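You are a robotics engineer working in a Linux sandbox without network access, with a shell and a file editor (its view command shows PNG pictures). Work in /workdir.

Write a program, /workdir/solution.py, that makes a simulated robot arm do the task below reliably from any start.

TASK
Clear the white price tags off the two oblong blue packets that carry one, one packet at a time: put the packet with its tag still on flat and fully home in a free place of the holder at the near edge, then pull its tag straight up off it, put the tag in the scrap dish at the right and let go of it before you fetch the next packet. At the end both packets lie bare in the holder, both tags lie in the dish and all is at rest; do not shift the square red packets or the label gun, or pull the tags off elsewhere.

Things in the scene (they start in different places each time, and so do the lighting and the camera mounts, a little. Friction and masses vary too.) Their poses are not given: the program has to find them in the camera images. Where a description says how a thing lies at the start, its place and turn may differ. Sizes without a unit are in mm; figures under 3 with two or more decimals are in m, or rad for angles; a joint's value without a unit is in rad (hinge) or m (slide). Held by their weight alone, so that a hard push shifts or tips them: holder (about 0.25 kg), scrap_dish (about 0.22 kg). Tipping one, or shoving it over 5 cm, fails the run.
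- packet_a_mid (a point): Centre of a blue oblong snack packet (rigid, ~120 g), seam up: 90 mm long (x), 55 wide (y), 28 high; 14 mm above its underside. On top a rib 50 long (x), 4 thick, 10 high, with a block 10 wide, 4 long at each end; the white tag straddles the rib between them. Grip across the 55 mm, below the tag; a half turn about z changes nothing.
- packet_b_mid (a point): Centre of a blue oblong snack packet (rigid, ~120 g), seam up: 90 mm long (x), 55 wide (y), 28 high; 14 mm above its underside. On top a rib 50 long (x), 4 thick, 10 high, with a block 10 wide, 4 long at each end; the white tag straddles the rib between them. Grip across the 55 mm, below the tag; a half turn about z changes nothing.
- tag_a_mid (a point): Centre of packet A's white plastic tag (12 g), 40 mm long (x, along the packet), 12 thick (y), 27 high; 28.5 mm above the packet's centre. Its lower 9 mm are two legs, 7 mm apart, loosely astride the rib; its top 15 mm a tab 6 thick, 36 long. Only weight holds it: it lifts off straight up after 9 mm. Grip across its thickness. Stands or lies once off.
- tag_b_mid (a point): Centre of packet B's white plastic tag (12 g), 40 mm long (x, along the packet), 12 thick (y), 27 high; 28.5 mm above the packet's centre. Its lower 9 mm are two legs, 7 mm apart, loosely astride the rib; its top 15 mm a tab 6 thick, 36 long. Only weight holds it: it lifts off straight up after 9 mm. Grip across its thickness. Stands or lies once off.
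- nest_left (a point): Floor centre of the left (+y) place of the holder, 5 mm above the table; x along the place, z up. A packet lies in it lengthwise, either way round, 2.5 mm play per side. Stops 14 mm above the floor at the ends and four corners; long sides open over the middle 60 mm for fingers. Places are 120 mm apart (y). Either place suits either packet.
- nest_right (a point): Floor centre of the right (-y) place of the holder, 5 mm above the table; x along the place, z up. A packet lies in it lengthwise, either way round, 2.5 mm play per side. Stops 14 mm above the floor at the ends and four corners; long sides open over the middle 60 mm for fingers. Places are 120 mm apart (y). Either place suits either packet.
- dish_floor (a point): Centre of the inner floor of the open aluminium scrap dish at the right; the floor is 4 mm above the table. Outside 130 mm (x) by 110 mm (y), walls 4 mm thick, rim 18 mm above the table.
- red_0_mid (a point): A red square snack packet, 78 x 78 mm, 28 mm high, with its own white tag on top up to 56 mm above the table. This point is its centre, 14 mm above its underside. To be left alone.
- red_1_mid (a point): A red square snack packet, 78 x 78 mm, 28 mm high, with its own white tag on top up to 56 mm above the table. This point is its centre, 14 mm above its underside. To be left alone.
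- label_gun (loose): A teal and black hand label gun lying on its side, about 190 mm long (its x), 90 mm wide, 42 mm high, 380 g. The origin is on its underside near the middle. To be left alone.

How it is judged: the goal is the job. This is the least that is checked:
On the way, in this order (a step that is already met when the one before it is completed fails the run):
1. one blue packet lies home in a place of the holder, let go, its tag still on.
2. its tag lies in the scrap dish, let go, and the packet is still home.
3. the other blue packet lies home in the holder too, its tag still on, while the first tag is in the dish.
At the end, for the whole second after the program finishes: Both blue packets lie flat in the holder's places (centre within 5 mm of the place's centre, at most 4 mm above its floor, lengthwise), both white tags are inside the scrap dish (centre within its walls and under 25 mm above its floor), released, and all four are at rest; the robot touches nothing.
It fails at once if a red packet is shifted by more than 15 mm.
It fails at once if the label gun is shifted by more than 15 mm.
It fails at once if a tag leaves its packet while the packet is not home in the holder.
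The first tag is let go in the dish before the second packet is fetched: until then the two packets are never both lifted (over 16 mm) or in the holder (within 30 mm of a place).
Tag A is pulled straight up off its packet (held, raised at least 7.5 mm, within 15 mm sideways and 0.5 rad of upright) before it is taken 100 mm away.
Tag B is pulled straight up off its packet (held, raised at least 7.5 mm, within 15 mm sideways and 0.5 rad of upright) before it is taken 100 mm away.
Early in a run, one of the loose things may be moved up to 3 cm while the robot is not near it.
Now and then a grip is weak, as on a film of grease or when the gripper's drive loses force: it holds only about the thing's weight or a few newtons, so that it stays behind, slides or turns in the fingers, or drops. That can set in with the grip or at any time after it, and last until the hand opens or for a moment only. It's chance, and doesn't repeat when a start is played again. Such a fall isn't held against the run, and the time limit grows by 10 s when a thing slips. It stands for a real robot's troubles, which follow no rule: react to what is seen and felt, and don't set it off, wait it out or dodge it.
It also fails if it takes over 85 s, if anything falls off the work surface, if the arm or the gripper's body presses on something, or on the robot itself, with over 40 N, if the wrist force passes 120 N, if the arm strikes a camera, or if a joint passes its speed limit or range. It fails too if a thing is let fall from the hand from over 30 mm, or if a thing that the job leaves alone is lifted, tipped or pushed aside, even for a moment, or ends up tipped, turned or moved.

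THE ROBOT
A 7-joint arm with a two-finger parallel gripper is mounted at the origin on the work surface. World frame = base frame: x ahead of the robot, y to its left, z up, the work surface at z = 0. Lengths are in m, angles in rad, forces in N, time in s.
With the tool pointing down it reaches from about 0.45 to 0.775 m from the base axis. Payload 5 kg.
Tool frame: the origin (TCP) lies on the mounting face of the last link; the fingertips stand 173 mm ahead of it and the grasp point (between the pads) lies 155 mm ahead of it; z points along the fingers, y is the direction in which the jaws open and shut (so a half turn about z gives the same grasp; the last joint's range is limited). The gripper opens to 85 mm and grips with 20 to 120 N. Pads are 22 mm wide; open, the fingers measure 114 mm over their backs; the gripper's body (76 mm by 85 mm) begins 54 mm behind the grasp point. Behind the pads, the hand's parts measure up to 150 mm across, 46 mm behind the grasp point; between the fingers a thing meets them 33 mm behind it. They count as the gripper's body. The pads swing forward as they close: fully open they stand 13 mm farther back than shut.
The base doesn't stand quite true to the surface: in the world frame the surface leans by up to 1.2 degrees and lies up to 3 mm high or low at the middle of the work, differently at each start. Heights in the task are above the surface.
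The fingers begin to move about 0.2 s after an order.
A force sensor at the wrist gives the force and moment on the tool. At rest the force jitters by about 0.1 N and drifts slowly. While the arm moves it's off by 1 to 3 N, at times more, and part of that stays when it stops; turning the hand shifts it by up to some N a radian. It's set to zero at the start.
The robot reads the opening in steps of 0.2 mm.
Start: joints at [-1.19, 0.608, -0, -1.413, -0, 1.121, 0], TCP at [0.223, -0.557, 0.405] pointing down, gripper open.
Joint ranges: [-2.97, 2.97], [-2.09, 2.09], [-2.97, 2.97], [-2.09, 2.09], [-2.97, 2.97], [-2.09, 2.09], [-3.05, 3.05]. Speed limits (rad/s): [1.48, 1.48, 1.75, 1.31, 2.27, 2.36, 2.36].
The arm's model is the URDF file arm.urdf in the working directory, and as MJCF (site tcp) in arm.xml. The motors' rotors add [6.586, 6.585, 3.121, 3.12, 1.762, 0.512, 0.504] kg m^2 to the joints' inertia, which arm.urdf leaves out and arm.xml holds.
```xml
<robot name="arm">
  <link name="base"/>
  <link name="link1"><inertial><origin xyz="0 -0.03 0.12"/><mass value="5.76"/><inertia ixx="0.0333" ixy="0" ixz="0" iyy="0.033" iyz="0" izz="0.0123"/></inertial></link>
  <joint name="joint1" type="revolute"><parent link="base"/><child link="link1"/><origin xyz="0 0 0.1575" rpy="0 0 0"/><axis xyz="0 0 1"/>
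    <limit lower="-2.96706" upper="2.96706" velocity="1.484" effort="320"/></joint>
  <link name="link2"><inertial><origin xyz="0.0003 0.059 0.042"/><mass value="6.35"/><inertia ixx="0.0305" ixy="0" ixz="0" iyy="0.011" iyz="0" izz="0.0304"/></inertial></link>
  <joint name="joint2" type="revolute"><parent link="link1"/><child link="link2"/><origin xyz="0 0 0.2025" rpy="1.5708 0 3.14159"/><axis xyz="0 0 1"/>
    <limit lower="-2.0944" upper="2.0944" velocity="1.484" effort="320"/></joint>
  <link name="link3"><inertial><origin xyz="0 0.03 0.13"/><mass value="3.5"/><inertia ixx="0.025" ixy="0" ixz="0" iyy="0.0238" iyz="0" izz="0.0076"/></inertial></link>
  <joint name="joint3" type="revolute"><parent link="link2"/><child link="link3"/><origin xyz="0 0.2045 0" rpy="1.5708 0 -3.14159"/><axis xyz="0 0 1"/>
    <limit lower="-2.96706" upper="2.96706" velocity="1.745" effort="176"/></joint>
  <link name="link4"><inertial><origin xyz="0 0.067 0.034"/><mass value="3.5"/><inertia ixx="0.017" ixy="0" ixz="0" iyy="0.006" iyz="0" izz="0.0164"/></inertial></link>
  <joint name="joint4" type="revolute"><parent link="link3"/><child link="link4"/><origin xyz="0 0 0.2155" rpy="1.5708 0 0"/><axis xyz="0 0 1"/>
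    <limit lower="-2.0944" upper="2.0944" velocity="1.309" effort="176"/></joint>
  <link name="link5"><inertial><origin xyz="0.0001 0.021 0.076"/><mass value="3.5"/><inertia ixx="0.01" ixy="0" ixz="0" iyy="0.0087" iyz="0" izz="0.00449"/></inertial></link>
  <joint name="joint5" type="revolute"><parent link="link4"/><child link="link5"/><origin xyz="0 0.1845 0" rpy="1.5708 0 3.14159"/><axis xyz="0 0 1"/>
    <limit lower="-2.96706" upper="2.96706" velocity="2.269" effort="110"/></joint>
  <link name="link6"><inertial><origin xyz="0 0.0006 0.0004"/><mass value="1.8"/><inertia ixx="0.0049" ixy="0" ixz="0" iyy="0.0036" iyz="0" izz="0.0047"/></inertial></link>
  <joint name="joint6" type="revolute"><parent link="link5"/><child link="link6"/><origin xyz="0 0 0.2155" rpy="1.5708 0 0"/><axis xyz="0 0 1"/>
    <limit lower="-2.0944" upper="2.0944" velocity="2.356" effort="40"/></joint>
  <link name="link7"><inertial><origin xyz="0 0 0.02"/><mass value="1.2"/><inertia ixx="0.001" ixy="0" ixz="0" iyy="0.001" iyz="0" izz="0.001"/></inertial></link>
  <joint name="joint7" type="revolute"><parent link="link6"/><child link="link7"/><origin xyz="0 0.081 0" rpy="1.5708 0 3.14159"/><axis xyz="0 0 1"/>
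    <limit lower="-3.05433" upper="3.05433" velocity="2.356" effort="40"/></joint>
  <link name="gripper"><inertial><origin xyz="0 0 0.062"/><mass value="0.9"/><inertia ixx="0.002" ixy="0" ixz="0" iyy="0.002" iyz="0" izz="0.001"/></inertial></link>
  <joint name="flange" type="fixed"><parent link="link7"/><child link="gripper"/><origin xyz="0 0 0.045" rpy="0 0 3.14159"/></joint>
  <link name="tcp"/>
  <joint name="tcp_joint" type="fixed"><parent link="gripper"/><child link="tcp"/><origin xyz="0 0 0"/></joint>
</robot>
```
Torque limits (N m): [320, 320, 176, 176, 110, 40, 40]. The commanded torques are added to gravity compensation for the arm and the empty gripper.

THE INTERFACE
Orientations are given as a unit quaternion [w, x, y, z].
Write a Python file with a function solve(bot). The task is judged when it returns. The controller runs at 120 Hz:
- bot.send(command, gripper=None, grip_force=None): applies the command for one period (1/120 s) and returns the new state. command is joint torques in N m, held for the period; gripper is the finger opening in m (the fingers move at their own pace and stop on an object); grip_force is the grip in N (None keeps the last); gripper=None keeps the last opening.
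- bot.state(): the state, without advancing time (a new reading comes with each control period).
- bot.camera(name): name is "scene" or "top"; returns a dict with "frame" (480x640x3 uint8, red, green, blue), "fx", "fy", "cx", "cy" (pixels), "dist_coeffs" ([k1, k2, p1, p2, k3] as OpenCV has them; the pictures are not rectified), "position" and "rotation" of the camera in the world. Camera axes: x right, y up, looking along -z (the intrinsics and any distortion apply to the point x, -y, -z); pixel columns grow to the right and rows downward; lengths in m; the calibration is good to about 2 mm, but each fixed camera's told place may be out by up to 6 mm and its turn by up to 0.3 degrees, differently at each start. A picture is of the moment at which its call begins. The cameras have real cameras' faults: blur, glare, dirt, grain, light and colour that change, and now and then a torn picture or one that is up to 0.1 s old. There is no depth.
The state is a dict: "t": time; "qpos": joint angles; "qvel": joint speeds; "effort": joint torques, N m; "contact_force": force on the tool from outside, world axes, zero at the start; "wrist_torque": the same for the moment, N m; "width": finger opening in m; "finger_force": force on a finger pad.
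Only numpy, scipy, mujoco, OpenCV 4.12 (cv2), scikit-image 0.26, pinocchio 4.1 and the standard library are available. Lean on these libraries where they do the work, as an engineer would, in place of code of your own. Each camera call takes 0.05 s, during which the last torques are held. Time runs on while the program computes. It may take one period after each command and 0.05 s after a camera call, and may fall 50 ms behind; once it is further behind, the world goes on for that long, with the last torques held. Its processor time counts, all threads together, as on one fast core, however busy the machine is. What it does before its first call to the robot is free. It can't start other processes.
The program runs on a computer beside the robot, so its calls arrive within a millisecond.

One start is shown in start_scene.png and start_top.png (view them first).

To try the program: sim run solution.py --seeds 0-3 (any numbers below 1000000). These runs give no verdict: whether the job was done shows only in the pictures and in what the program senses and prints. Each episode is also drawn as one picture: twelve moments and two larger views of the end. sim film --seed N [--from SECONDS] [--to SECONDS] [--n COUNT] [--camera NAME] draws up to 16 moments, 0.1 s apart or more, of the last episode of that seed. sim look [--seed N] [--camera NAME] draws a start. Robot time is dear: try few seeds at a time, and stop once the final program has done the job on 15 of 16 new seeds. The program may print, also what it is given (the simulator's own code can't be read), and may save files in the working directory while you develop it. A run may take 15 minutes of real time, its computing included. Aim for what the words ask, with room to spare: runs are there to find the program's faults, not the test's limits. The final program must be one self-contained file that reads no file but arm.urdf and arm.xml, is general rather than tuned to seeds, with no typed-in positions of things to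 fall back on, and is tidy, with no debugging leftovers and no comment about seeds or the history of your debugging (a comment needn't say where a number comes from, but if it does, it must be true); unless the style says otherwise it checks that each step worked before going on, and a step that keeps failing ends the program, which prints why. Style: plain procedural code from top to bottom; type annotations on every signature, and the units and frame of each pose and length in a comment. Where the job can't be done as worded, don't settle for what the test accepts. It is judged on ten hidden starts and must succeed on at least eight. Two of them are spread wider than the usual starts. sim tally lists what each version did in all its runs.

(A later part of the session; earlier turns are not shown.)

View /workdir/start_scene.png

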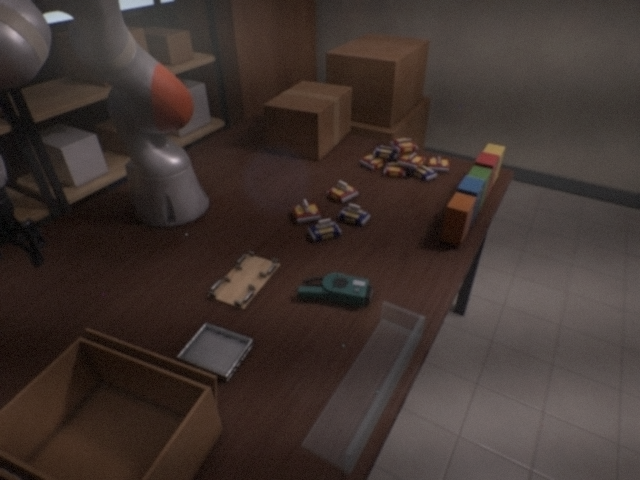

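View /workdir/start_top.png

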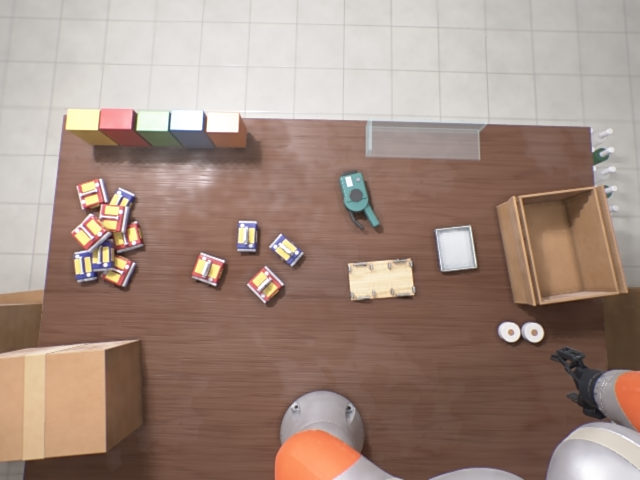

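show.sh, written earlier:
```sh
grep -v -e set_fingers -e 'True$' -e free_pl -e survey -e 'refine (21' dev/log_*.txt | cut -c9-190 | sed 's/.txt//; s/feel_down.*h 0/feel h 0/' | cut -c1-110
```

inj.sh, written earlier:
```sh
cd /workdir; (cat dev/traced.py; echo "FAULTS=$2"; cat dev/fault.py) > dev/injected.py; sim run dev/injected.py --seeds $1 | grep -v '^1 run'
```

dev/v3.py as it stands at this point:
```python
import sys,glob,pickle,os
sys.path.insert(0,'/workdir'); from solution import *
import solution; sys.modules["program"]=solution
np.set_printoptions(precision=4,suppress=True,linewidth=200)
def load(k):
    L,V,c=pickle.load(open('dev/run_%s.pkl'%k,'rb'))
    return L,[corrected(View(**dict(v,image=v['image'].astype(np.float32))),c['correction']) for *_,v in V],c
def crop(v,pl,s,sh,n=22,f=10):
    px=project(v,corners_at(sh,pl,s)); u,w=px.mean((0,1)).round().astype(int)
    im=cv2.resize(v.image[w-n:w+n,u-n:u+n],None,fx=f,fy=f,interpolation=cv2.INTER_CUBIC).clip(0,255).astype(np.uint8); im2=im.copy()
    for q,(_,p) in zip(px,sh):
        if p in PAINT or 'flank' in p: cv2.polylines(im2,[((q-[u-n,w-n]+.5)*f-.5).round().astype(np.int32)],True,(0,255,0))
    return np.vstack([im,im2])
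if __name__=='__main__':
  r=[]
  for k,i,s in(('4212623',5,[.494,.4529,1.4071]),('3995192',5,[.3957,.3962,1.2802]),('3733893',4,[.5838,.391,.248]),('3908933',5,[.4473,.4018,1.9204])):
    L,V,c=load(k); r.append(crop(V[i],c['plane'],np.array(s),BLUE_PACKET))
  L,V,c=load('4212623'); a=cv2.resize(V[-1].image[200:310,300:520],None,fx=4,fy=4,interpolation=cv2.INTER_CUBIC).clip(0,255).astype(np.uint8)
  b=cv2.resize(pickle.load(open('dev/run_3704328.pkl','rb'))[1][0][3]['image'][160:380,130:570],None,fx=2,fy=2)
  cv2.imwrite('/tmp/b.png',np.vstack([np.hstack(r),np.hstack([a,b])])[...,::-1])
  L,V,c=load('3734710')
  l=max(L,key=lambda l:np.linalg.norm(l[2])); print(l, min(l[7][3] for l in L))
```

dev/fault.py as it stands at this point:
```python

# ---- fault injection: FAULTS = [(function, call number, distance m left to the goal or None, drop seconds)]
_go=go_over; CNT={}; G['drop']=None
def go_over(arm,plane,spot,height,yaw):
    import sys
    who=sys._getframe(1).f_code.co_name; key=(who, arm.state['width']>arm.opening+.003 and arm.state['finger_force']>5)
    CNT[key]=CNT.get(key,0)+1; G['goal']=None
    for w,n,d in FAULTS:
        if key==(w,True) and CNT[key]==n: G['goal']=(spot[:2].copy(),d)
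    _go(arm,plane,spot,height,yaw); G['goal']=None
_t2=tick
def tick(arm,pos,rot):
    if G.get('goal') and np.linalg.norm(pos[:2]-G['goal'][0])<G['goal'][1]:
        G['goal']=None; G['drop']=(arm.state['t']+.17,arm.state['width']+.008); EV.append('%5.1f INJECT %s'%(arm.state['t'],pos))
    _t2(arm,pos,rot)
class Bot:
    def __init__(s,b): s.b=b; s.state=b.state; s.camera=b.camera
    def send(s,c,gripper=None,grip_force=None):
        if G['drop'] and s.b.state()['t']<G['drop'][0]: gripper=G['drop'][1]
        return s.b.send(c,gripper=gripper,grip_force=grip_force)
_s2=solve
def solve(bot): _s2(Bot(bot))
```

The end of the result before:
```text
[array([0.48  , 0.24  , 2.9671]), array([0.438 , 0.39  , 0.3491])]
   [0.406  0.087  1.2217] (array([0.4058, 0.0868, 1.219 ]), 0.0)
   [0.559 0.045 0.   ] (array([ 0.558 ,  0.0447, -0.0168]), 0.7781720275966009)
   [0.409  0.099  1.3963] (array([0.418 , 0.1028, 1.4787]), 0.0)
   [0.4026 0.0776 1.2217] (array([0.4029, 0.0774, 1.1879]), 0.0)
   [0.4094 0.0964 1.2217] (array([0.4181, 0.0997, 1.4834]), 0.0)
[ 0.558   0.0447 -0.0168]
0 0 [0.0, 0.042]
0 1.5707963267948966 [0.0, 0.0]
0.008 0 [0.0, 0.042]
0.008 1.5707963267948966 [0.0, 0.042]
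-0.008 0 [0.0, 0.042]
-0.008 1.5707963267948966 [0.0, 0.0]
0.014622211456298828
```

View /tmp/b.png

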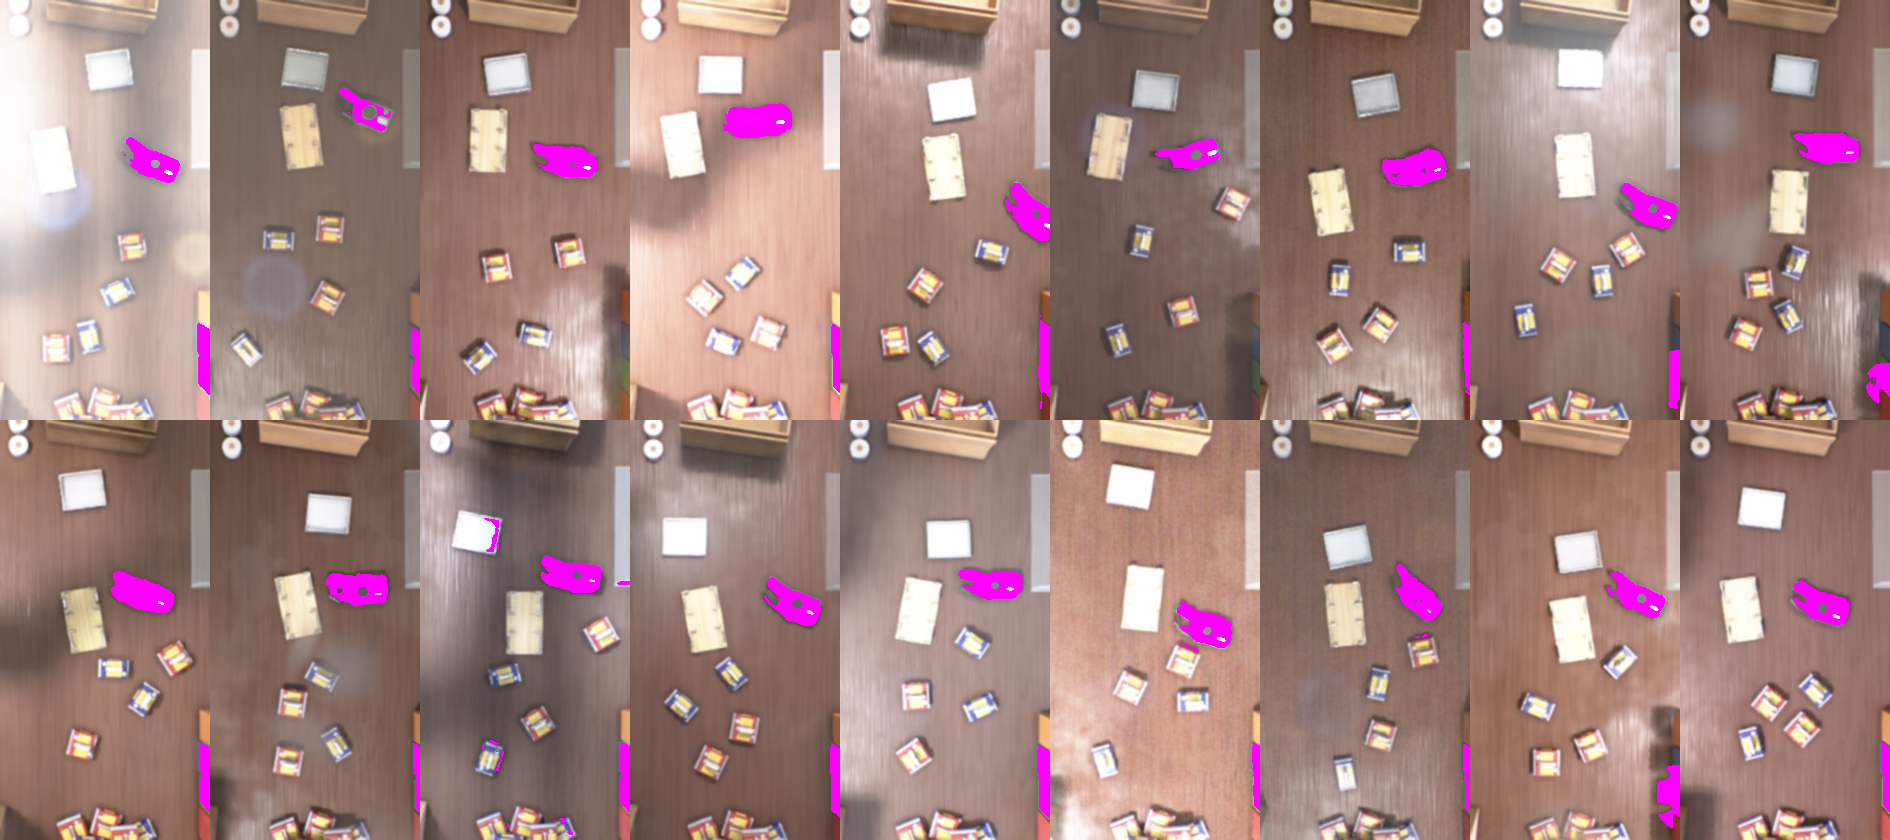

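```bash
cd /workdir; python3 - <<'E'
exec(open('dev/v3.py').read().split("if __name__")[0])
L,V,c=load('3869659')
for l in L[::8]:
    if 31.2<l[0]<41.5 and (np.linalg.norm(l[2])>3.5 or 36<l[0]<39.3): print('%.2f'%l[0],(l[1]*1e3).round(),l[2].round(1),'%.1f %.1f'%(l[4]*1e3,l[5]))
E
sim film --seed 22 --from 36.4 --to 39.7 --n 12
```

View /workdir/pics/part_1_22.png

```text
31.64 [571. -81.  98.] [-0.9  3.4 -0.7] 9.7 0.0
31.77 [ 583. -129.   98.] [-0.   3.8 -0.1] 12.9 0.0
31.98 [ 595. -247.   99.] [ 2.7 -2.  -1.4] 0.0 0.0
32.17 [ 584. -362.   99.] [ 1.5 -3.5 -0.1] 0.0 0.0
32.24 [ 579. -386.   99.] [-0.1 -5.2  0.1] 0.0 0.0
32.31 [ 575. -402.   99.] [-1.  -3.9 -0.1] 0.0 0.0
34.75 [ 332. -382.  246.] [-3.5 -2.   1.7] 1.4 0.0
34.82 [ 349. -374.  237.] [-3.2 -2.5  1.4] 10.9 0.0
34.88 [ 374. -362.  225.] [-3.3 -3.4  2.2] 20.8 0.0
35.22 [ 538. -229.  136.] [ 4.  -0.3 -1.6] 40.9 0.0
35.28 [ 560. -200.  121.] [ 5.3  2.5 -2. ] 40.9 0.0
35.35 [ 576. -176.  110.] [ 3.9  2.6 -3.1] 40.9 0.0
35.42 [ 586. -161.  103.] [ 2.5  4.  -1.7] 40.9 0.0
36.02 [ 593. -149.   54.] [ 0.3 -1.1 -0.7] 40.9 0.0
36.08 [ 593. -149.   43.] [ 0.3 -0.7 -1.2] 40.9 0.0
36.15 [ 593. -149.   35.] [-2.1  0.4  7.8] 40.9 4.2
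36.22 [ 593. -149.   33.] [-0.7 -0.3  5.7] 41.1 2.4
36.28 [ 593. -149.   32.] [ 1.1 -1.4  5.9] 41.1 2.4
36.35 [ 593. -149.   32.] [ 0.7 -1.4  6.4] 41.1 2.4
36.42 [ 593. -149.   32.] [ 0.7 -1.   8.2] 41.1 2.6
36.48 [ 592. -149.   31.] [ 1.8 -1.8  6. ] 41.1 2.2
36.55 [ 592. -149.   29.] [ 0.3 -0.2  0.3] 40.9 0.0
36.62 [ 592. -149.   27.] [ 0.1 -0.5  0.6] 40.9 0.1
36.68 [ 592. -149.   26.] [ 0.  -0.6  0. ] 40.9 0.0
36.75 [ 592. -149.   24.] [ 0.3 -0.3  0.3] 40.9 0.0
36.82 [ 592. -149.   22.] [ 0.1 -0.1  0.6] 40.9 0.0
36.88 [ 592. -149.   21.] [ 0.6 -0.2  0.6] 40.9 0.0
36.95 [ 592. -149.   19.] [ 0.4 -0.2  0.3] 40.9 0.0
37.02 [ 592. -149.   17.] [0.3 0.1 0.9] 40.9 0.0
37.08 [ 592. -149.   16.] [ 3.  -1.1  3.6] 41.1 0.0
37.15 [ 592. -149.   16.] [-0.8  0.2  6.6] 41.1 2.9
37.22 [ 592. -149.   16.] [-1.7  0.3 17.9] 41.1 9.5
37.28 [ 592. -149.   16.] [-1.7  0.4 10.1] 41.1 4.8
37.35 [ 592. -149.   16.] [-0.3 -0.4  8.7] 41.1 4.7
37.42 [ 592. -149.   19.] [0.3 0.1 4. ] 40.9 0.0
37.48 [ 592. -149.   19.] [-0.   0.1  0.2] 40.9 0.0
37.55 [ 592. -149.   19.] [ 0.1 -0.2  0. ] 40.9 0.0
37.62 [ 592. -149.   19.] [ 0.2 -0.2  0.4] 40.9 0.0
37.68 [ 592. -149.   19.] [ 1.7 -0.9  0.6] 36.3 0.3
37.75 [ 592. -149.   19.] [-0.3  0.7  8.4] 26.6 23.5
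37.82 [ 592. -149.   19.] [1.  0.1 4.3] 26.3 29.1
37.88 [ 592. -149.   19.] [1.  0.1 4.9] 26.3 29.2
37.95 [ 592. -149.   20.] [ 0.1 -0.2 -0.7] 26.1 29.4
38.02 [ 592. -149.   22.] [ 0.6 -0.  -3. ] 26.1 29.7
38.08 [ 592. -149.   27.] [ 0.8 -1.  -3.3] 26.1 29.8
38.15 [ 593. -149.   36.] [ 0.3 -0.8 -2.3] 26.1 29.9
38.22 [ 593. -149.   47.] [ 1.  -0.8 -1.8] 26.1 29.8
38.28 [ 593. -148.   60.] [ 0.4 -0.2 -1.8] 26.1 29.7
38.35 [ 593. -148.   73.] [ 0.2  0.2 -0.5] 26.1 30.4
38.42 [ 593. -148.   84.] [ 0.4 -0.3  0.1] 26.1 30.1
38.48 [ 593. -148.   91.] [ 1.  -0.2  0. ] 26.1 30.1
38.55 [ 593. -148.   96.] [ 0.8 -0.7 -0.3] 26.1 30.1
38.62 [ 593. -148.   98.] [ 0.7 -0.2 -0.9] 26.1 30.1
38.68 [ 593. -148.   98.] [ 0.6 -0.2 -1.7] 26.1 30.1
38.75 [ 593. -149.   98.] [-0.9  2.  -1.5] 26.1 30.2
38.82 [ 594. -155.   98.] [-1.5  4.1 -1.1] 26.1 30.4
38.88 [ 595. -168.   98.] [-0.4  4.3 -0.8] 26.1 30.3
38.95 [ 597. -190.   98.] [ 0.5  3.6 -0.9] 26.1 30.3
39.02 [ 599. -220.   98.] [ 0.5  3.4 -1.8] 26.1 30.6
39.08 [ 598. -258.   98.] [1.8 1.8 0.7] 26.1 30.6
39.15 [ 596. -298.   99.] [ 2.1 -0.   0.4] 26.1 30.6
39.22 [ 590. -336.   99.] [ 1.7 -3.2 -0.8] 26.1 30.6
39.28 [ 584. -368.   99.] [ 0.9 -3.9  0.2] 26.1 30.6
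39.35 [ 578. -392.   99.] [-0.2 -4.3 -0. ] 26.1 30.6
39.42 [ 575. -406.   99.] [-1.8 -4.1  0.1] 26.1 30.6
41.02 [ 572. -414.   27.] [ 1. -1.  4.] 25.2 29.4
41.08 [ 572. -414.   27.] [-0.3 -0.3  3.7] 25.2 29.7
41.15 [ 572. -414.   27.] [-0.5 -0.2  4. ] 25.2 29.7
41.22 [ 572. -414.   27.] [-0.2 -0.2  4.9] 25.2 29.7
41.28 [ 572. -414.   27.] [-0.3 -0.5  5.4] 25.2 29.8
picture: /workdir/pics/part_1_22.png
```

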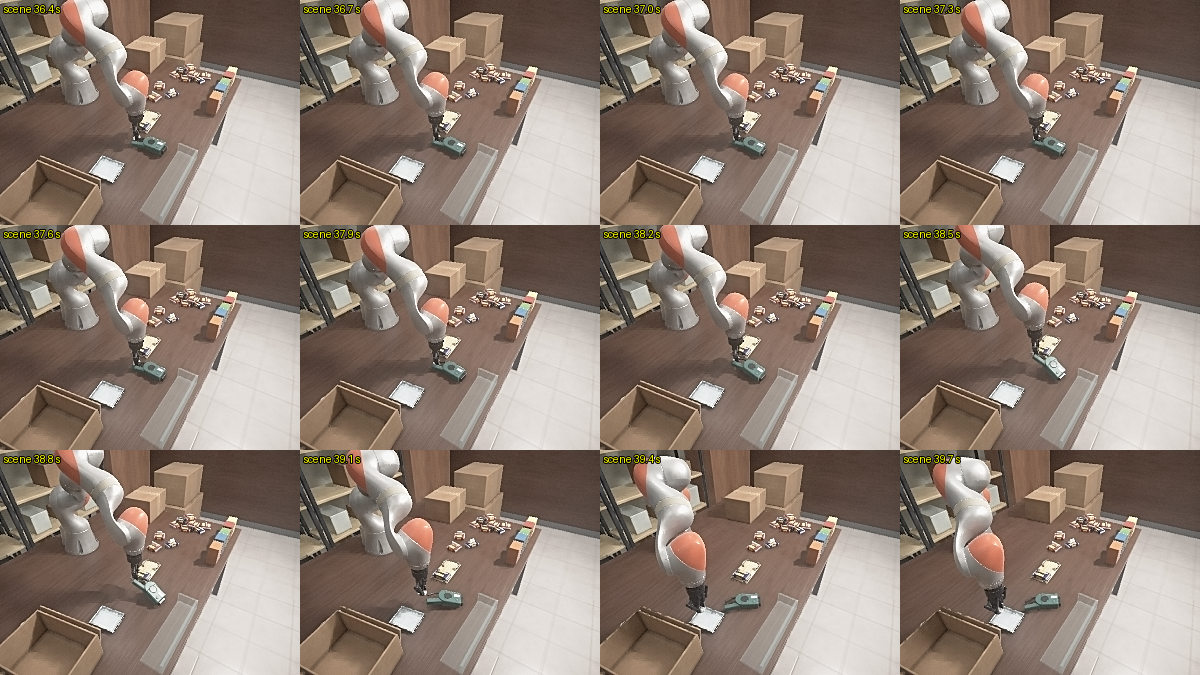

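```bash
cd /workdir; sed -i "s/    _go(arm,plane,spot,height,yaw); G\['goal'\]=None/    if G['goal'] and G['goal'][1]>5: hold(arm,.6)\n&/" dev/fault.py; rm dev/log_*; sh dev/inj.sh 23 "[('lay_tag',1,9),('carry_packet',2,.03)]"; sh dev/inj.sh 24 "[('carry_packet',1,.07),('lay_tag',2,9)]"; sh dev/show.sh | grep -v hand
```

```bash
cd /workdir; sed -n 1,125p solution.py; sed -n '/^# -* packets/,$p' solution.py; awk 'length>110' solution.py; wc -l solution.py
```

```text
seed 23: stopped at 85.00 s: out of time (85.0 s, 6.15 s of it while the program computed)
  peaks (forces smoothed over 0.04 s; joint_speed as a share of its limit): {'wrist_N': 21.02, 'joint_speed': 0.8}
  printed:
    The tag was dropped; looking for it.
    The packet is not home; fetching it again.
    The packet is not home; fetching it again.
    The packet is not home; fetching it again.
    key 3870964
seed 23 drawn, picture: /workdir/pics/film_29_23.png
seed 24: ran (71.68 s, 3.11 s of it while the program computed)
  peaks (forces smoothed over 0.04 s; joint_speed as a share of its limit): {'wrist_N': 13.75, 'joint_speed': 0.79}
  printed:
    The packet is not home; fetching it again.
    The tag slipped; gripping it again.
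    The tag was dropped; looking for it.
    Done: both packets lie bare in the holder and both tags are in the dish.
    key 3799572
seed 24 drawn, picture: /workdir/pics/film_30_24.png
3799572:  6.0 calibrate_camera [ 0.0028 -0.0045  0.0004 -0.0028 -0.002  -0.0034]
3799572:  6.3 refine (65, ([ 0.5041, -0.1644,  0.0004]), 0.96, 'd', ([ 0.0001, -0.0004,  0.0004]))
3799572:  7.4 refine (36, ([0.5957, 0.2155, 2.3444]), 0.93, 'd', ([-0.0043, -0.0035,  0.0755]))
3799572:  7.8 refine (36, ([0.5217, 0.3713, 1.3561]), 0.97, 'd', ([-0.0033, -0.0007, -0.0402]))
3799572: 11.1 feel h 0.0214', ([0.339 , 0.319 , 0.0213]))
3799572: 14.5 feel h 0.0210', ([0.699 , 0.022 , 0.0209]))
3799572: 17.9 feel h 0.0152', ([ 0.4737, -0.4094,  0.0151]))
3799572: 18.4 measure_table [-0.0061  0.0123  0.0163]
3799572: 19.8 refine (36, ([0.5951, 0.2152, 2.3591]), 0.93, 'd', ([-0.0026, -0.0024,  0.0902]))
3799572: 20.6 refine (65, ([ 0.5092, -0.1636,  0.0098]), 0.59, 'd', ([0.0051, 0.0008, 0.0094]))
3799572: 21.3 refine (65, ([ 0.5279, -0.1675,  0.0038]), 0.97, 'd', ([-0.0022, -0.002 ,  0.0033]))
3799572: 27.3 INJECT [ 0.5594 -0.1665  0.0959]
3799572: 27.5 GRIP weak f=24.7 w=0.0545 z=0.095
3799572: 27.5 GRIP none f=0.0 w=0.0564 z=0.095
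3799572: 27.8 carry_packet False
3799572: 30.1 refine (36, ([ 0.5261, -0.2271,  0.0064]), 0.93, 'd', ([-0.0028,  0.006 ,  0.0064]))
3799572: 30.8 refine (65, ([ 0.528 , -0.1688,  0.0061]), 0.98, 'd', ([ 0.0001, -0.0014,  0.0023]))
3799572: 35.5 feel h 0.0395', ([ 0.5279, -0.2295,  0.036 ]))
3799572: 35.8 feel h 0.0394', ([ 0.5279, -0.2295,  0.0359]))
3799572: 35.8 push_home False
3799572: 38.5 feel h 0.0791', ([ 0.5274, -0.2301,  0.0756]))
3799572: 40.2 GRIP weak f=23.4 w=0.0053 z=0.064
3799572: 40.4 GRIP none f=0.0 w=0.0060 z=0.077
3799572: 45.1 feel h 0.0371', ([ 0.4514, -0.4208,  0.0296]))
3799572: 47.3 refine (36, ([0.5213, 0.3696, 1.3564]), 0.97, 'd', ([-0.0024, -0.0007, -0.0398]))
3799572: 47.8 refine (65, ([ 0.5281, -0.169 ,  0.0046]), 0.98, 'd', ([ 0.    , -0.0001, -0.0014]))
3799572: 55.9 feel h 0.0322', ([ 0.5273, -0.1094,  0.0306]))
3799572: 58.1 INJECT [ 0.5265 -0.1104  0.0965]
3799572: 58.3 GRIP weak f=18.1 w=0.0055 z=0.097
3799572: 58.3 GRIP none f=0.0 w=0.0074 z=0.097
3799572: 59.6 lay_tag False
3799572: 61.0 find_stray_tag (([ 0.5342, -0.1109, -3.1165]), 0.013267079323644853)
3799572: 63.8 feel h 0.0509', ([ 0.5336, -0.1117,  0.0494]))
3799572: 65.8 GRIP weak f=23.7 w=0.0113 z=0.091
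3799572: 66.0 GRIP firm f=30.3 w=0.0109 z=0.088
3799572: 67.4 feel h 0.0266', ([ 0.4954, -0.3999,  0.0199]))
3799572: 69.5 refine (26, ([ 0.5295, -0.2282,  0.0056]), 0.83, 'd', ([ 0.0011,  0.0007, -0.0004]))
3799572: 69.8 refine (26, ([ 0.5287, -0.1091,  0.001 ]), 0.66, 'd', ([ 0.001 , -0.0003, -0.0051]))
3870964:  5.9 calibrate_camera [-0.0001  0.0015  0.001   0.0013 -0.0001  0.0036]
3870964:  6.2 refine (65, ([ 0.4313, -0.0245, -0.154 ]), 0.97, 'd', ([-0.0007, -0.0015, -0.014 ]))
3870964:  7.6 refine (36, ([0.5792, 0.269 , 1.5697]), 0.94, 'd', ([-0.0058, -0.001 , -0.0011]))
3870964:  8.2 refine (36, ([0.6676, 0.0923, 0.9673]), 0.94, 'd', ([-0.0044,  0.0023, -0.0799]))
3870964: 11.6 feel h 0.0174', ([0.39  , 0.28  , 0.0174]))
3870964: 14.3 feel h 0.0215', ([0.573 , 0.007 , 0.0213]))
3870964: 17.0 feel h 0.0290', ([ 0.4859, -0.3828,  0.0289]))
3870964: 17.5 measure_table [-0.0004  0.0065 -0.0105]
3870964: 18.9 refine (36, ([0.6673, 0.0918, 0.9643]), 0.94, 'd', ([-0.0053,  0.0005, -0.0829]))
3870964: 19.6 refine (65, ([ 0.4312, -0.0243, -0.1555]), 0.97, 'd', ([-0.0001,  0.0002, -0.0014]))
3870964: 27.5 feel h 0.0322', ([ 0.4217, -0.0833,  0.0353]))
3870964: 29.7 INJECT [ 0.4213 -0.0826  0.1012]
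3870964: 29.9 GRIP weak f=18.7 w=0.0055 z=0.101
3870964: 30.0 GRIP none f=0.0 w=0.0074 z=0.101
3870964: 31.4 lay_tag False
3870964: 32.9 find_stray_tag (([ 0.427 , -0.0889,  3.0208]), 0.010925494994992313)
3870964: 35.5 feel h 0.0591', ([ 0.4266, -0.0883,  0.0624]))
3870964: 39.1 feel h 0.0303', ([ 0.4496, -0.4022,  0.037 ]))
3870964: 41.3 refine (36, ([0.5793, 0.2687, 1.5671]), 0.94, 'd', ([-0.0049, -0.0023, -0.0037]))
3870964: 41.8 refine (65, ([ 0.431 , -0.0256, -0.1544]), 0.97, 'd', ([-0.0002, -0.0013,  0.0011]))
3870964: 47.6 INJECT [0.4604 0.0565 0.0999]
3870964: 47.8 GRIP weak f=25.7 w=0.0545 z=0.100
3870964: 47.8 GRIP none f=0.0 w=0.0564 z=0.100
3870964: 48.5 push_home False
3870964: 51.5 feel h 0.0751', ([0.44  , 0.0357, 0.0772]))
3870964: 52.2 tag_top_is_right False
3870964: 54.8 refine (36, ([ 0.4386,  0.0311, -0.1697]), 0.81, 'd', ([-0.0032, -0.0038, -0.1697]))
3870964: 55.4 refine (36, ([0.4386, 0.0312, 2.9704]), 0.82, 'd', ([-0.0002, -0.0008,  0.0033]))
3870964: 55.6 refine (36, ([ 0.4269, -0.0217, -0.1714]), 0.81, 'd', ([ 0.006 ,  0.0034, -0.1714]))
3870964: 56.3 refine (36, ([ 0.4386,  0.0311, -0.1704]), 0.81, 'd', ([ 0.0067, -0.0039, -0.1704]))
3870964: 56.7 refine (36, ([ 0.4544,  0.0378, -0.1762]), 0.6, 'd', ([ 0.0026,  0.0028, -0.1762]))
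3870964: 57.5 refine (65, ([ 0.4301, -0.0268, -0.1503]), 0.97, 'd', ([-0.0011, -0.0024,  0.0051]))
3870964: 63.0 feel h 0.0395', ([0.4402, 0.0353, 0.0415]))
3870964: 63.3 feel h 0.0394', ([0.4402, 0.0353, 0.0414]))
3870964: 63.3 push_home False
3870964: 66.1 feel h 0.0751', ([0.44  , 0.0357, 0.0772]))
3870964: 66.9 tag_top_is_right False
3870964: 69.1 refine (36, ([ 0.4407,  0.0343, -0.1566]), 0.81, 'd', ([-0.0012, -0.0006, -0.1566]))
3870964: 69.5 refine (36, ([0.4407, 0.0343, 2.9821]), 0.81, 'd', ([-0.0012, -0.0007,  0.015 ]))
3870964: 70.0 refine (36, ([ 0.4307, -0.0189,  2.9662]), 0.8, 'd', ([ 0.0008,  0.0061, -0.0008]))
3870964: 70.5 refine (36, ([ 0.4407,  0.0342, -0.1547]), 0.81, 'd', ([ 0.0088, -0.0007, -0.1547]))
3870964: 71.2 refine (36, ([ 0.452 ,  0.0322, -0.1574]), 0.55, 'd', ([ 0.0002, -0.0028, -0.1574]))
3870964: 71.6 refine (65, ([ 0.4306, -0.0239, -0.156 ]), 0.97, 'd', ([-0.0006,  0.0005, -0.0005]))
3870964: 77.2 feel h 0.0395', ([0.4402, 0.0353, 0.0415]))
3870964: 77.4 feel h 0.0394', ([0.4402, 0.0353, 0.0414]))
3870964: 77.4 push_home False
3870964: 80.2 feel h 0.0751', ([0.44  , 0.0357, 0.0772]))
3870964: 81.0 tag_top_is_right False
3870964: 83.2 refine (36, ([ 0.44  ,  0.0344, -0.1522]), 0.81, 'd', ([-0.0018, -0.0005, -0.1522]))
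3870964: 83.7 refine (36, ([0.44  , 0.0344, 2.991 ]), 0.81, 'd', ([-0.0019, -0.0005,  0.024 ]))
3870964: 84.4 refine (36, ([ 0.4307, -0.0187,  3.003 ]), 0.81, 'd', ([0.0008, 0.0064, 0.0359]))
3870964: 85.0 refine (36, ([ 0.44  ,  0.0344, -0.1506]), 0.81, 'd', ([ 0.0081, -0.0006, -0.1506]))
```

```text
"""Take the price tags off the two blue packets.

1. Show the fingers to the top camera to correct its pose; touch the table to learn its lean.
2. For each packet: find it, seat it in the holder, lift its tag off, lay the tag in the dish.

Units are m, rad, N and s unless a comment says otherwise. "World" is the robot's base frame.
A "spot" is (x m, y m, yaw rad) in the world frame, of a thing lying on the table.
A "plane" (a m, b, c) is the table's surface, z = a + b x + c y in the world frame.
A "height" is measured up from that surface.
"""
from __future__ import annotations

from dataclasses import dataclass, field, replace
from functools import partial
from typing import Any, Callable, Iterable, Iterator, Sequence

import cv2
import mujoco
import numpy as np
import pinocchio as pin
from scipy.optimize import approx_fprime, least_squares
from scipy.spatial.transform import Rotation

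Array = np.ndarray
Shape = list[tuple[Array, str]]     # faces, painted in order: 4 corners (m, own frame), paint name
Fit = tuple[Array, float]           # a spot, and the share of the picture's contrast that it explains
Area = tuple[float, float, float, float]    # x from, x to, y from, y to (m, world)

# The robot.
DT = 1 / 120                                                        # s
JOINT_RANGE = np.array([2.97, 2.09, 2.97, 2.09, 2.97, 2.09, 3.05]) - 0.025      # rad, with a margin
JOINT_SPEED = np.array([1.48, 1.48, 1.75, 1.31, 2.27, 2.36, 2.36])  # rad/s
JOINT_TORQUE = np.array([320.0, 320, 176, 176, 110, 40, 40])        # N m
KP, KD, KI, KI_LIMIT = 900.0, 50.0, 5000.0, 3.0     # 1/s^2, 1/s, 1/s^3, rad/s^2
GRASP_POINT = 0.155                 # m along tool z from the TCP
WRIST_BACK = 0.281                  # m from the grasp point back to the wrist's centre
WRIST_NEAREST = 0.428               # m from the base axis: any nearer and the elbow meets its limit
UP = np.array([0.0, 0.0, 1.0])      # world

# The things (m).
PACKET_WIDTH = 0.055
TAG_TOP = 0.056                     # above the packet's underside
NEST_FLOOR = 0.005                  # height
NEST_SIDE = 0.060                   # from the holder's centre to a place's, along the holder's y
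DISH_FLOOR = 0.004                  # height
GUN_HEIGHT = 0.042
PAINT = {"table": (125, 90, 82), "blue": (65, 65, 150), "red": (195, 60, 60),       # RGB
         "yellow": (235, 210, 100), "white": (240, 240, 245), "tag": (240, 240, 245),
         "crimp": (225, 225, 230), "wood": (240, 220, 175), "stop": (190, 185, 180),
         "shoulder": (80, 70, 130), "floor": (215, 215, 222), "rim": (225, 225, 230)}

WORK_AREA = (0.24, 0.87, -0.62, 0.64)       # where things are looked for (m, world)
PACKET_AREA = (0.24, 0.87, -0.30, 0.64)     # the part of it that is searched for packets (m, world)
MAP_STEP = 0.003                    # m per pixel of the table map
BLUENESS = np.array([[-0.5], [-0.5], [1.0]], np.float32)    # in this blend holder and table look alike
FIXTURE_YAWS = np.linspace(-0.7, 0.7, 11)    # rad, tried when searching
PACKET_YAWS = np.arange(18) * np.pi / 18     # rad, tried when searching

# Where the fingers are shown to the camera: grasp point x, y (m, world), lean of the hand (rad).
SHOW_POSES = ((0.55, -0.22, 1.10), (0.66, 0.05, 0.90), (0.47, 0.33, 0.75))
SHOW_OPENING = 0.050                # m
# The table is touched at the free places nearest to these (x, y in m, world), and in the dish.
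TOUCH_WISHES = ((0.42, 0.30), (0.70, 0.00))

# Heights of the grasp point (m).
TRAVEL = 0.098                      # over the table: a carried packet clears every tag
PACKET_HOLD = 0.027                 # over the packet's underside: the tag stays clear of the palm
TAG_HOLD = 0.062                    # over the packet's underside: the pads take the tag's tab
ATTEMPTS = 4                        # per step


class StepFailed(Exception):
    """A step did not work, and trying it again did not help."""


@dataclass
class Arm:
    """The robot, its model and the controller's memory."""
    bot: Any
    model: mujoco.MjModel
    data: mujoco.MjData
    state: dict[str, Any]
    q: Array                                                        # rad, joint set point
    speed: Array = field(default_factory=lambda: np.zeros(7))       # rad/s, of the set point
    integral: Array = field(default_factory=lambda: np.zeros(7))    # rad/s^2
    torque: Array = field(default_factory=lambda: np.zeros(7))      # N m, last sent
    pos: Array = field(default_factory=lambda: np.zeros(3))         # m, world: ordered grasp point
    rot: Array = field(default_factory=lambda: np.eye(3))           # ordered tool axes, world
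    held_at: Array = field(default_factory=lambda: np.zeros(3))     # m, world: where it last held a thing
    pitch: float = 0.0                                              # rad, lean of the hand about tool y
    opening: float = 0.085                                          # m, ordered
    grip: float = 40.0                                              # N, ordered


@dataclass
class View:
    """A picture and the camera that took it."""
    image: Array        # RGB, 0 to 255
    matrix: Array       # px
    distortion: Array
    pos: Array          # m, world
    rot: Array          # camera axes as OpenCV has them, world


@dataclass
class Cell:
    """What is known about the workplace."""
    correction: Array       # of the camera's told pose: shift (m) and rotation vector (rad), world
    overview: View          # the whole table, before the packet now in work was fetched
    plane: Array
    holder: Array           # spot
    dish: Array             # spot
    waiting: list[Array]    # spots of the blue packets that are not yet in the holder
    reds: list[Array]       # spots of the red packets
    filled: list[int] = field(default_factory=list)     # places in use: -1 right, +1 left


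# ---------------------------------------------------------------- geometry and shapes

def turn_z(angle: float) -> Array:
    """Rotation by angle (rad) about z."""
    return pin.exp3(angle * UP)


def surface_point(plane: Array, spot: Array, height: float = 0.0) -> Array:
# ---------------------------------------------------------------- packets

def lying_height(cell: Cell, spot: Array) -> float:
    """Likely height (m) of the underside of a loose packet at the spot: more than 0 if on the holder."""
    return 0.012 if distance_to(spot[:2], cell.holder, 0.11, 0.19) < 0.015 else 0.0


def find_packet(arm: Arm, cell: Cell, view: View, reach: float) -> Array:
    """The spot of the next packet, within reach (m) of where it was last."""
    def fit(guess: Array) -> Fit:
        height = lying_height(cell, guess)
        return refine_packet(view, cell.plane, guess, height, cell.overview.image if height else None)

    guesses = packet_guesses(view, cell.plane, area_about(cell.waiting[0], reach + 0.065), 1,
                             seated(cell) + cell.waiting[1:] + cell.reds)
    return sure_spots(best_fits(arm, guesses, fit), 1, "the next blue packet lying flat")[0]


def packet_lost(arm: Arm) -> bool:
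    """Whether the fingers have shut further than a packet allows."""
    return arm.state["width"] < PACKET_WIDTH - 0.005


def carry_packet(arm: Arm, cell: Cell, height: float, side: int) -> bool:
    """Pick up the next packet, whose underside is at a height (m), and bring it over a place."""
    spot, target = cell.waiting[0], nest(cell, side)
    wrist = np.arctan2(target[1], target[0]) - target[2]
    arm.opening, arm.grip = PACKET_WIDTH + 0.015, 45.0
    arm.pitch = 1.15 * lean_needed(target)      # the packet then stays level at a place close to the base
    go_over(arm, cell.plane, spot, TRAVEL, handy_yaw(spot, wrist))
    if not lower(arm, cell.plane, height + PACKET_HOLD, 0.55):
        return False
    # The order stops well short of shut, so that the fingers cannot take the tag if the packet slips.
    if abs(set_fingers(arm, PACKET_WIDTH - 0.018) - PACKET_WIDTH) > 0.004:
        return False
    go_to_height(arm, cell.plane, TRAVEL, 0.7)
    if not packet_lost(arm):
        go_over(arm, cell.plane, target, TRAVEL, target[2])
    cell.waiting[0] = np.append(arm.held_at[:2], target[2])
    return not packet_lost(arm)


def push_home(arm: Arm, cell: Cell) -> bool:
    """Lower the packet into the place below, stepping away from any stop that it lands on.

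    Returns whether it was felt to stop at the height of the floor.
    """
    home = NEST_FLOOR + PACKET_HOLD     # m, height of the grasp point
    axes = surface_axes(cell.plane, cell.holder[2])
    lower(arm, cell.plane, home + 0.020)
    if packet_lost(arm):
        return False
    load = feel_down(arm, cell.plane, home - 0.009, 3.0)
    for _ in range(7):
        if load is None or packet_lost(arm) or hand_height(arm, cell.plane) < home + 0.011:
            break
        lever = GRASP_POINT * arm.rot[:, 2] - PACKET_HOLD * axes[:, 2]      # m, world: TCP to underside
        force, moment = axes.T @ load[:3], axes.T @ (load[3:] - np.cross(lever, load[:3]))
        contact = np.array([-moment[1], moment[0], 0.0]) / force[2]         # m from its centre, holder axes
        away = -contact / [0.045, 0.0275, 1.0]
        go_to_height(arm, cell.plane, hand_height(arm, cell.plane) + 0.003)
        move(arm, arm.pos + 0.003 * axes @ away / np.linalg.norm(away), arm.rot)
        load = feel_down(arm, cell.plane, home - 0.009, 3.0)
    if load is not None and hand_height(arm, cell.plane) > home + 0.002:
        feel_down(arm, cell.plane, home - 0.002, 5.0)       # levels a packet that has turned in the fingers
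    return load is not None and not packet_lost(arm) and abs(hand_height(arm, cell.plane) - home) < 0.002


def tag_top_is_right(arm: Arm, cell: Cell) -> bool:
    """Touch the tag of the packet below the hand: only if the packet is home is its top this low."""
    level = NEST_FLOOR + TAG_TOP + tip_reach(0.0) + 0.011 * arm.pitch       # m, height of the grasp point
    go_to_height(arm, cell.plane, level + 0.022)
    set_fingers(arm, 0.0)
    felt = feel_down(arm, cell.plane, level - 0.004, 3.0) is not None
    right = felt and hand_height(arm, cell.plane) < level + 0.0025
    go_to_height(arm, cell.plane, TRAVEL)
    set_fingers(arm, 0.03)
    return right


def seat_packet(arm: Arm, cell: Cell, side: int) -> None:
    """Put the next packet home in a place and let go. Ends with the open fingers in line with its tag."""
    for attempt in range(ATTEMPTS):
        if attempt:
            print("The packet is not home; fetching it again.")
        stand_aside(arm, cell)
        view = look(arm, cell)
        if attempt == 0:
            cell.overview = view
        cell.waiting[0] = find_packet(arm, cell, view, 0.14 if attempt else 0.05)
        follow_fixtures(arm, cell, view)
        height = lying_height(cell, cell.waiting[0])
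        arrived = carry_packet(arm, cell, height, side)
        felt_home = arrived and push_home(arm, cell) and height == 0
        set_fingers(arm, PACKET_WIDTH + 0.015)
        if felt_home or (arrived and tag_top_is_right(arm, cell)):
            cell.waiting.pop(0)
            cell.filled.append(side)
            return
    go_to_height(arm, cell.plane, TRAVEL)
    raise StepFailed("could not put a packet home in the holder")


# ---------------------------------------------------------------- tags

def tag_lost(arm: Arm) -> bool:
    """Whether the fingers have shut further than a tag allows."""
    return arm.state["width"] < 0.003


def pull_tag(arm: Arm, cell: Cell) -> bool:
    """Grip the tag below the hand and lift it straight off its packet; try again if it stays behind."""
    arm.grip = 30.0
    go_to_height(arm, cell.plane, NEST_FLOOR + TAG_HOLD)
    for _ in range(ATTEMPTS):
        if set_fingers(arm, 0.0) > 0.015 or tag_lost(arm):
            break
        go_to_height(arm, cell.plane, TRAVEL, 0.45)
        if not tag_lost(arm):
            return True
        print("The tag slipped; gripping it again.")
        set_fingers(arm, 0.04)
        if not lower(arm, cell.plane, NEST_FLOOR + TAG_HOLD, 0.5):
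            break
    set_fingers(arm, 0.04)
    return False


def lay_tag(arm: Arm, cell: Cell, side: int) -> bool:
    """Carry the held tag to one corner of the dish (side -1 or +1), set it on the floor and let go."""
    target = beside(cell.dish, side * 0.020, side * 0.014)
    go_over(arm, cell.plane, target, TRAVEL, target[2])
    if tag_lost(arm):
        return False
    tips_down = DISH_FLOOR + tip_reach(arm.state["width"])
    lower(arm, cell.plane, tips_down + 0.021)
    feel_down(arm, cell.plane, tips_down + 0.001, 2.5)
    held = not tag_lost(arm)
    set_fingers(arm, arm.state["width"] + 0.016)
    return held


def find_stray_tag(arm: Arm, cell: Cell, near: Array) -> tuple[Array, float] | None:
    """Spot and width (m) of a white patch that has appeared near a point (m, world), if any."""
    area = area_about(near, 0.15)
    now, before = (table_map(view, cell.plane, area, 0.02).min(axis=2)
                   for view in (look(arm, cell), cell.overview))
    points = map_points(area, now)
    before = before * np.median(now / (before + 1))
    on_packet = distance_to(points, seated(cell)[-1], 0.094, 0.059) == 0
    if on_packet.any():
        before[on_packet] = np.median(now[on_packet])
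    gain = now - before
    whiter = gain > np.maximum(12, 0.45 * (np.percentile(now, 99.5) - before))
    whiter = cv2.morphologyEx(whiter.astype(np.uint8), cv2.MORPH_OPEN, np.ones((3, 3), np.uint8))
    count, labels = cv2.connectedComponents(whiter, connectivity=4)
    patches = [labels == label for label in range(1, count)]
    patches = [mask for mask in patches if 250e-6 < mask.sum() * MAP_STEP ** 2 < 2500e-6]     # m^2
    rest(arm)
    if not patches:
        return None
    pixels = points[max(patches, key=lambda mask: gain[mask].sum())]
    spread, axes = np.linalg.eigh(np.cov(pixels.T))
    return (np.append(pixels.mean(axis=0), np.arctan2(axes[1, 1], axes[0, 1])),
            float(np.sqrt(12 * spread[0])))


def highest_under(cell: Cell, spot: Array, length: float, width: float) -> float:
    """Height (m) of the highest known thing within a rectangle (m) lying at the spot."""
    outline = corners_at(patch(0, 0, 1000 * length, 1000 * width, 0, ""), cell.plane, spot)[0]
    area = area_about(spot, 0.12)
    picture = table_map(cell.overview, cell.plane, area, 0.02)
    inside = distance_to(map_points(area, picture), spot, length, width) < 0.002
    highest = GUN_HEIGHT if gun_pixels(picture)[inside].any() else 0.0
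    for shape, at, height in [(HOLDER, cell.holder, 0.0), (DISH, cell.dish, 0.0),
                              *[(BARE_PACKET, packet, NEST_FLOOR) for packet in seated(cell)],
                              *[(BLUE_PACKET, packet, 0.0) for packet in cell.waiting],
                              *[(RED_PACKET, packet, 0.0) for packet in cell.reds]]:
        for (own, paint), face in zip(shape, corners_at(shape, cell.plane, at)):
            if paint in PAINT and cv2.intersectConvexConvex(np.float32(1000 * outline[:, :2]),
                                                            np.float32(1000 * face[:, :2]))[0] > 0:
                highest = max(highest, height + own[0, 2])
    return highest


def pick_stray_tag(arm: Arm, cell: Cell, spot: Array, width: float) -> bool:
    """Pick up a tag of a width (m) at the spot, from the side where the fingers can get lowest."""
    grips = []      # height of what is under the fingers (m), spot, size of the tag between them (m)
    for along in (0.0, 0.008, -0.008):
        for turn, size in ((0.0, min(width, 0.027)), (np.pi / 2, 0.040)):
            grip = beside(spot + [0.0, 0.0, turn], along, 0.0)
            ground = max(highest_under(cell, beside(grip, 0.0, side * (size / 2 + 0.009)), 0.024, 0.014)
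                         for side in (-1, 1))
            grips.append((ground, grip, size))
    ground, grip, size = min(grips, key=lambda option: option[0])
    rest(arm)
    if ground >= GUN_HEIGHT and distance_to(spot[:2], seated(cell)[-1], 0.09, 0.055) > 0:
        raise StepFailed("a dropped tag lies too close to other things to be picked up")
    arm.opening, arm.pitch = size + 0.014, 0.0
    go_over(arm, cell.plane, grip, TRAVEL, handy_yaw(grip))
    level = ground + tip_reach(arm.opening)
    lower(arm, cell.plane, level + 0.016)
    feel_down(arm, cell.plane, level - 0.002, 3.0)
    swing = tip_reach(size - 0.01) - tip_reach(arm.opening)
    go_to_height(arm, cell.plane, hand_height(arm, cell.plane) + swing + 0.001)
    set_fingers(arm, 0.0)
    go_to_height(arm, cell.plane, TRAVEL, 0.6)
    return not tag_lost(arm)


def scrap_tag(arm: Arm, cell: Cell, side: int) -> None:
    """Move the tag of the packet below the hand into the dish, picking it up again if it drops."""
    held = pull_tag(arm, cell)
    for _ in range(ATTEMPTS):
        if held and lay_tag(arm, cell, side):
            return
        print("The tag was dropped; looking for it.")
        dropped_at = arm.held_at
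        stand_aside(arm, cell)
        stray = find_stray_tag(arm, cell, dropped_at)
        if distance_to(stray[0][:2] if stray else dropped_at[:2], cell.dish, 0.122, 0.102) == 0:
            print("It fell into the dish.")
            return
        held = stray is not None and pick_stray_tag(arm, cell, *stray)
    raise StepFailed("could not get a dropped tag into the dish")


# ---------------------------------------------------------------- the job

def check_result(arm: Arm, cell: Cell) -> None:
    """Look whether both packets still lie in their places."""
    stand_aside(arm, cell)
    view = look(arm, cell)
    for side in cell.filled:
        spot, quality = refine(view, cell.plane, BARE_PACKET, nest(cell, side), NEST_FLOOR)
        rest(arm)
        if quality < 0.4 or np.linalg.norm((spot - nest(cell, side))[:2]) > 0.008:
            raise StepFailed("a packet does not seem to lie in its place any more")


def solve(bot: Any) -> None:
    """Do the job, or stop and say why not."""
    cv2.setNumThreads(1)
    arm = load_arm(bot)
    try:
        first_view = take_picture(arm)
        cell = survey(arm, first_view, calibrate_camera(arm, first_view))
        cell.plane = measure_table(arm, cell)
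        for side in (-1, 1):
            seat_packet(arm, cell, side)
            scrap_tag(arm, cell, side)
        check_result(arm, cell)
        print("Done: both packets lie bare in the holder and both tags are in the dish.")
    except StepFailed as failure:
        print(f"Stopped: {failure}.")
    hold(arm, 0.3)
    rest(arm)
    shape = bar((0, -130), (0, -84), 76, 50, "body", "body") + bar((0, -84), (0, -57.6), 58, 27, "link", "link")
1044 solution.py
```

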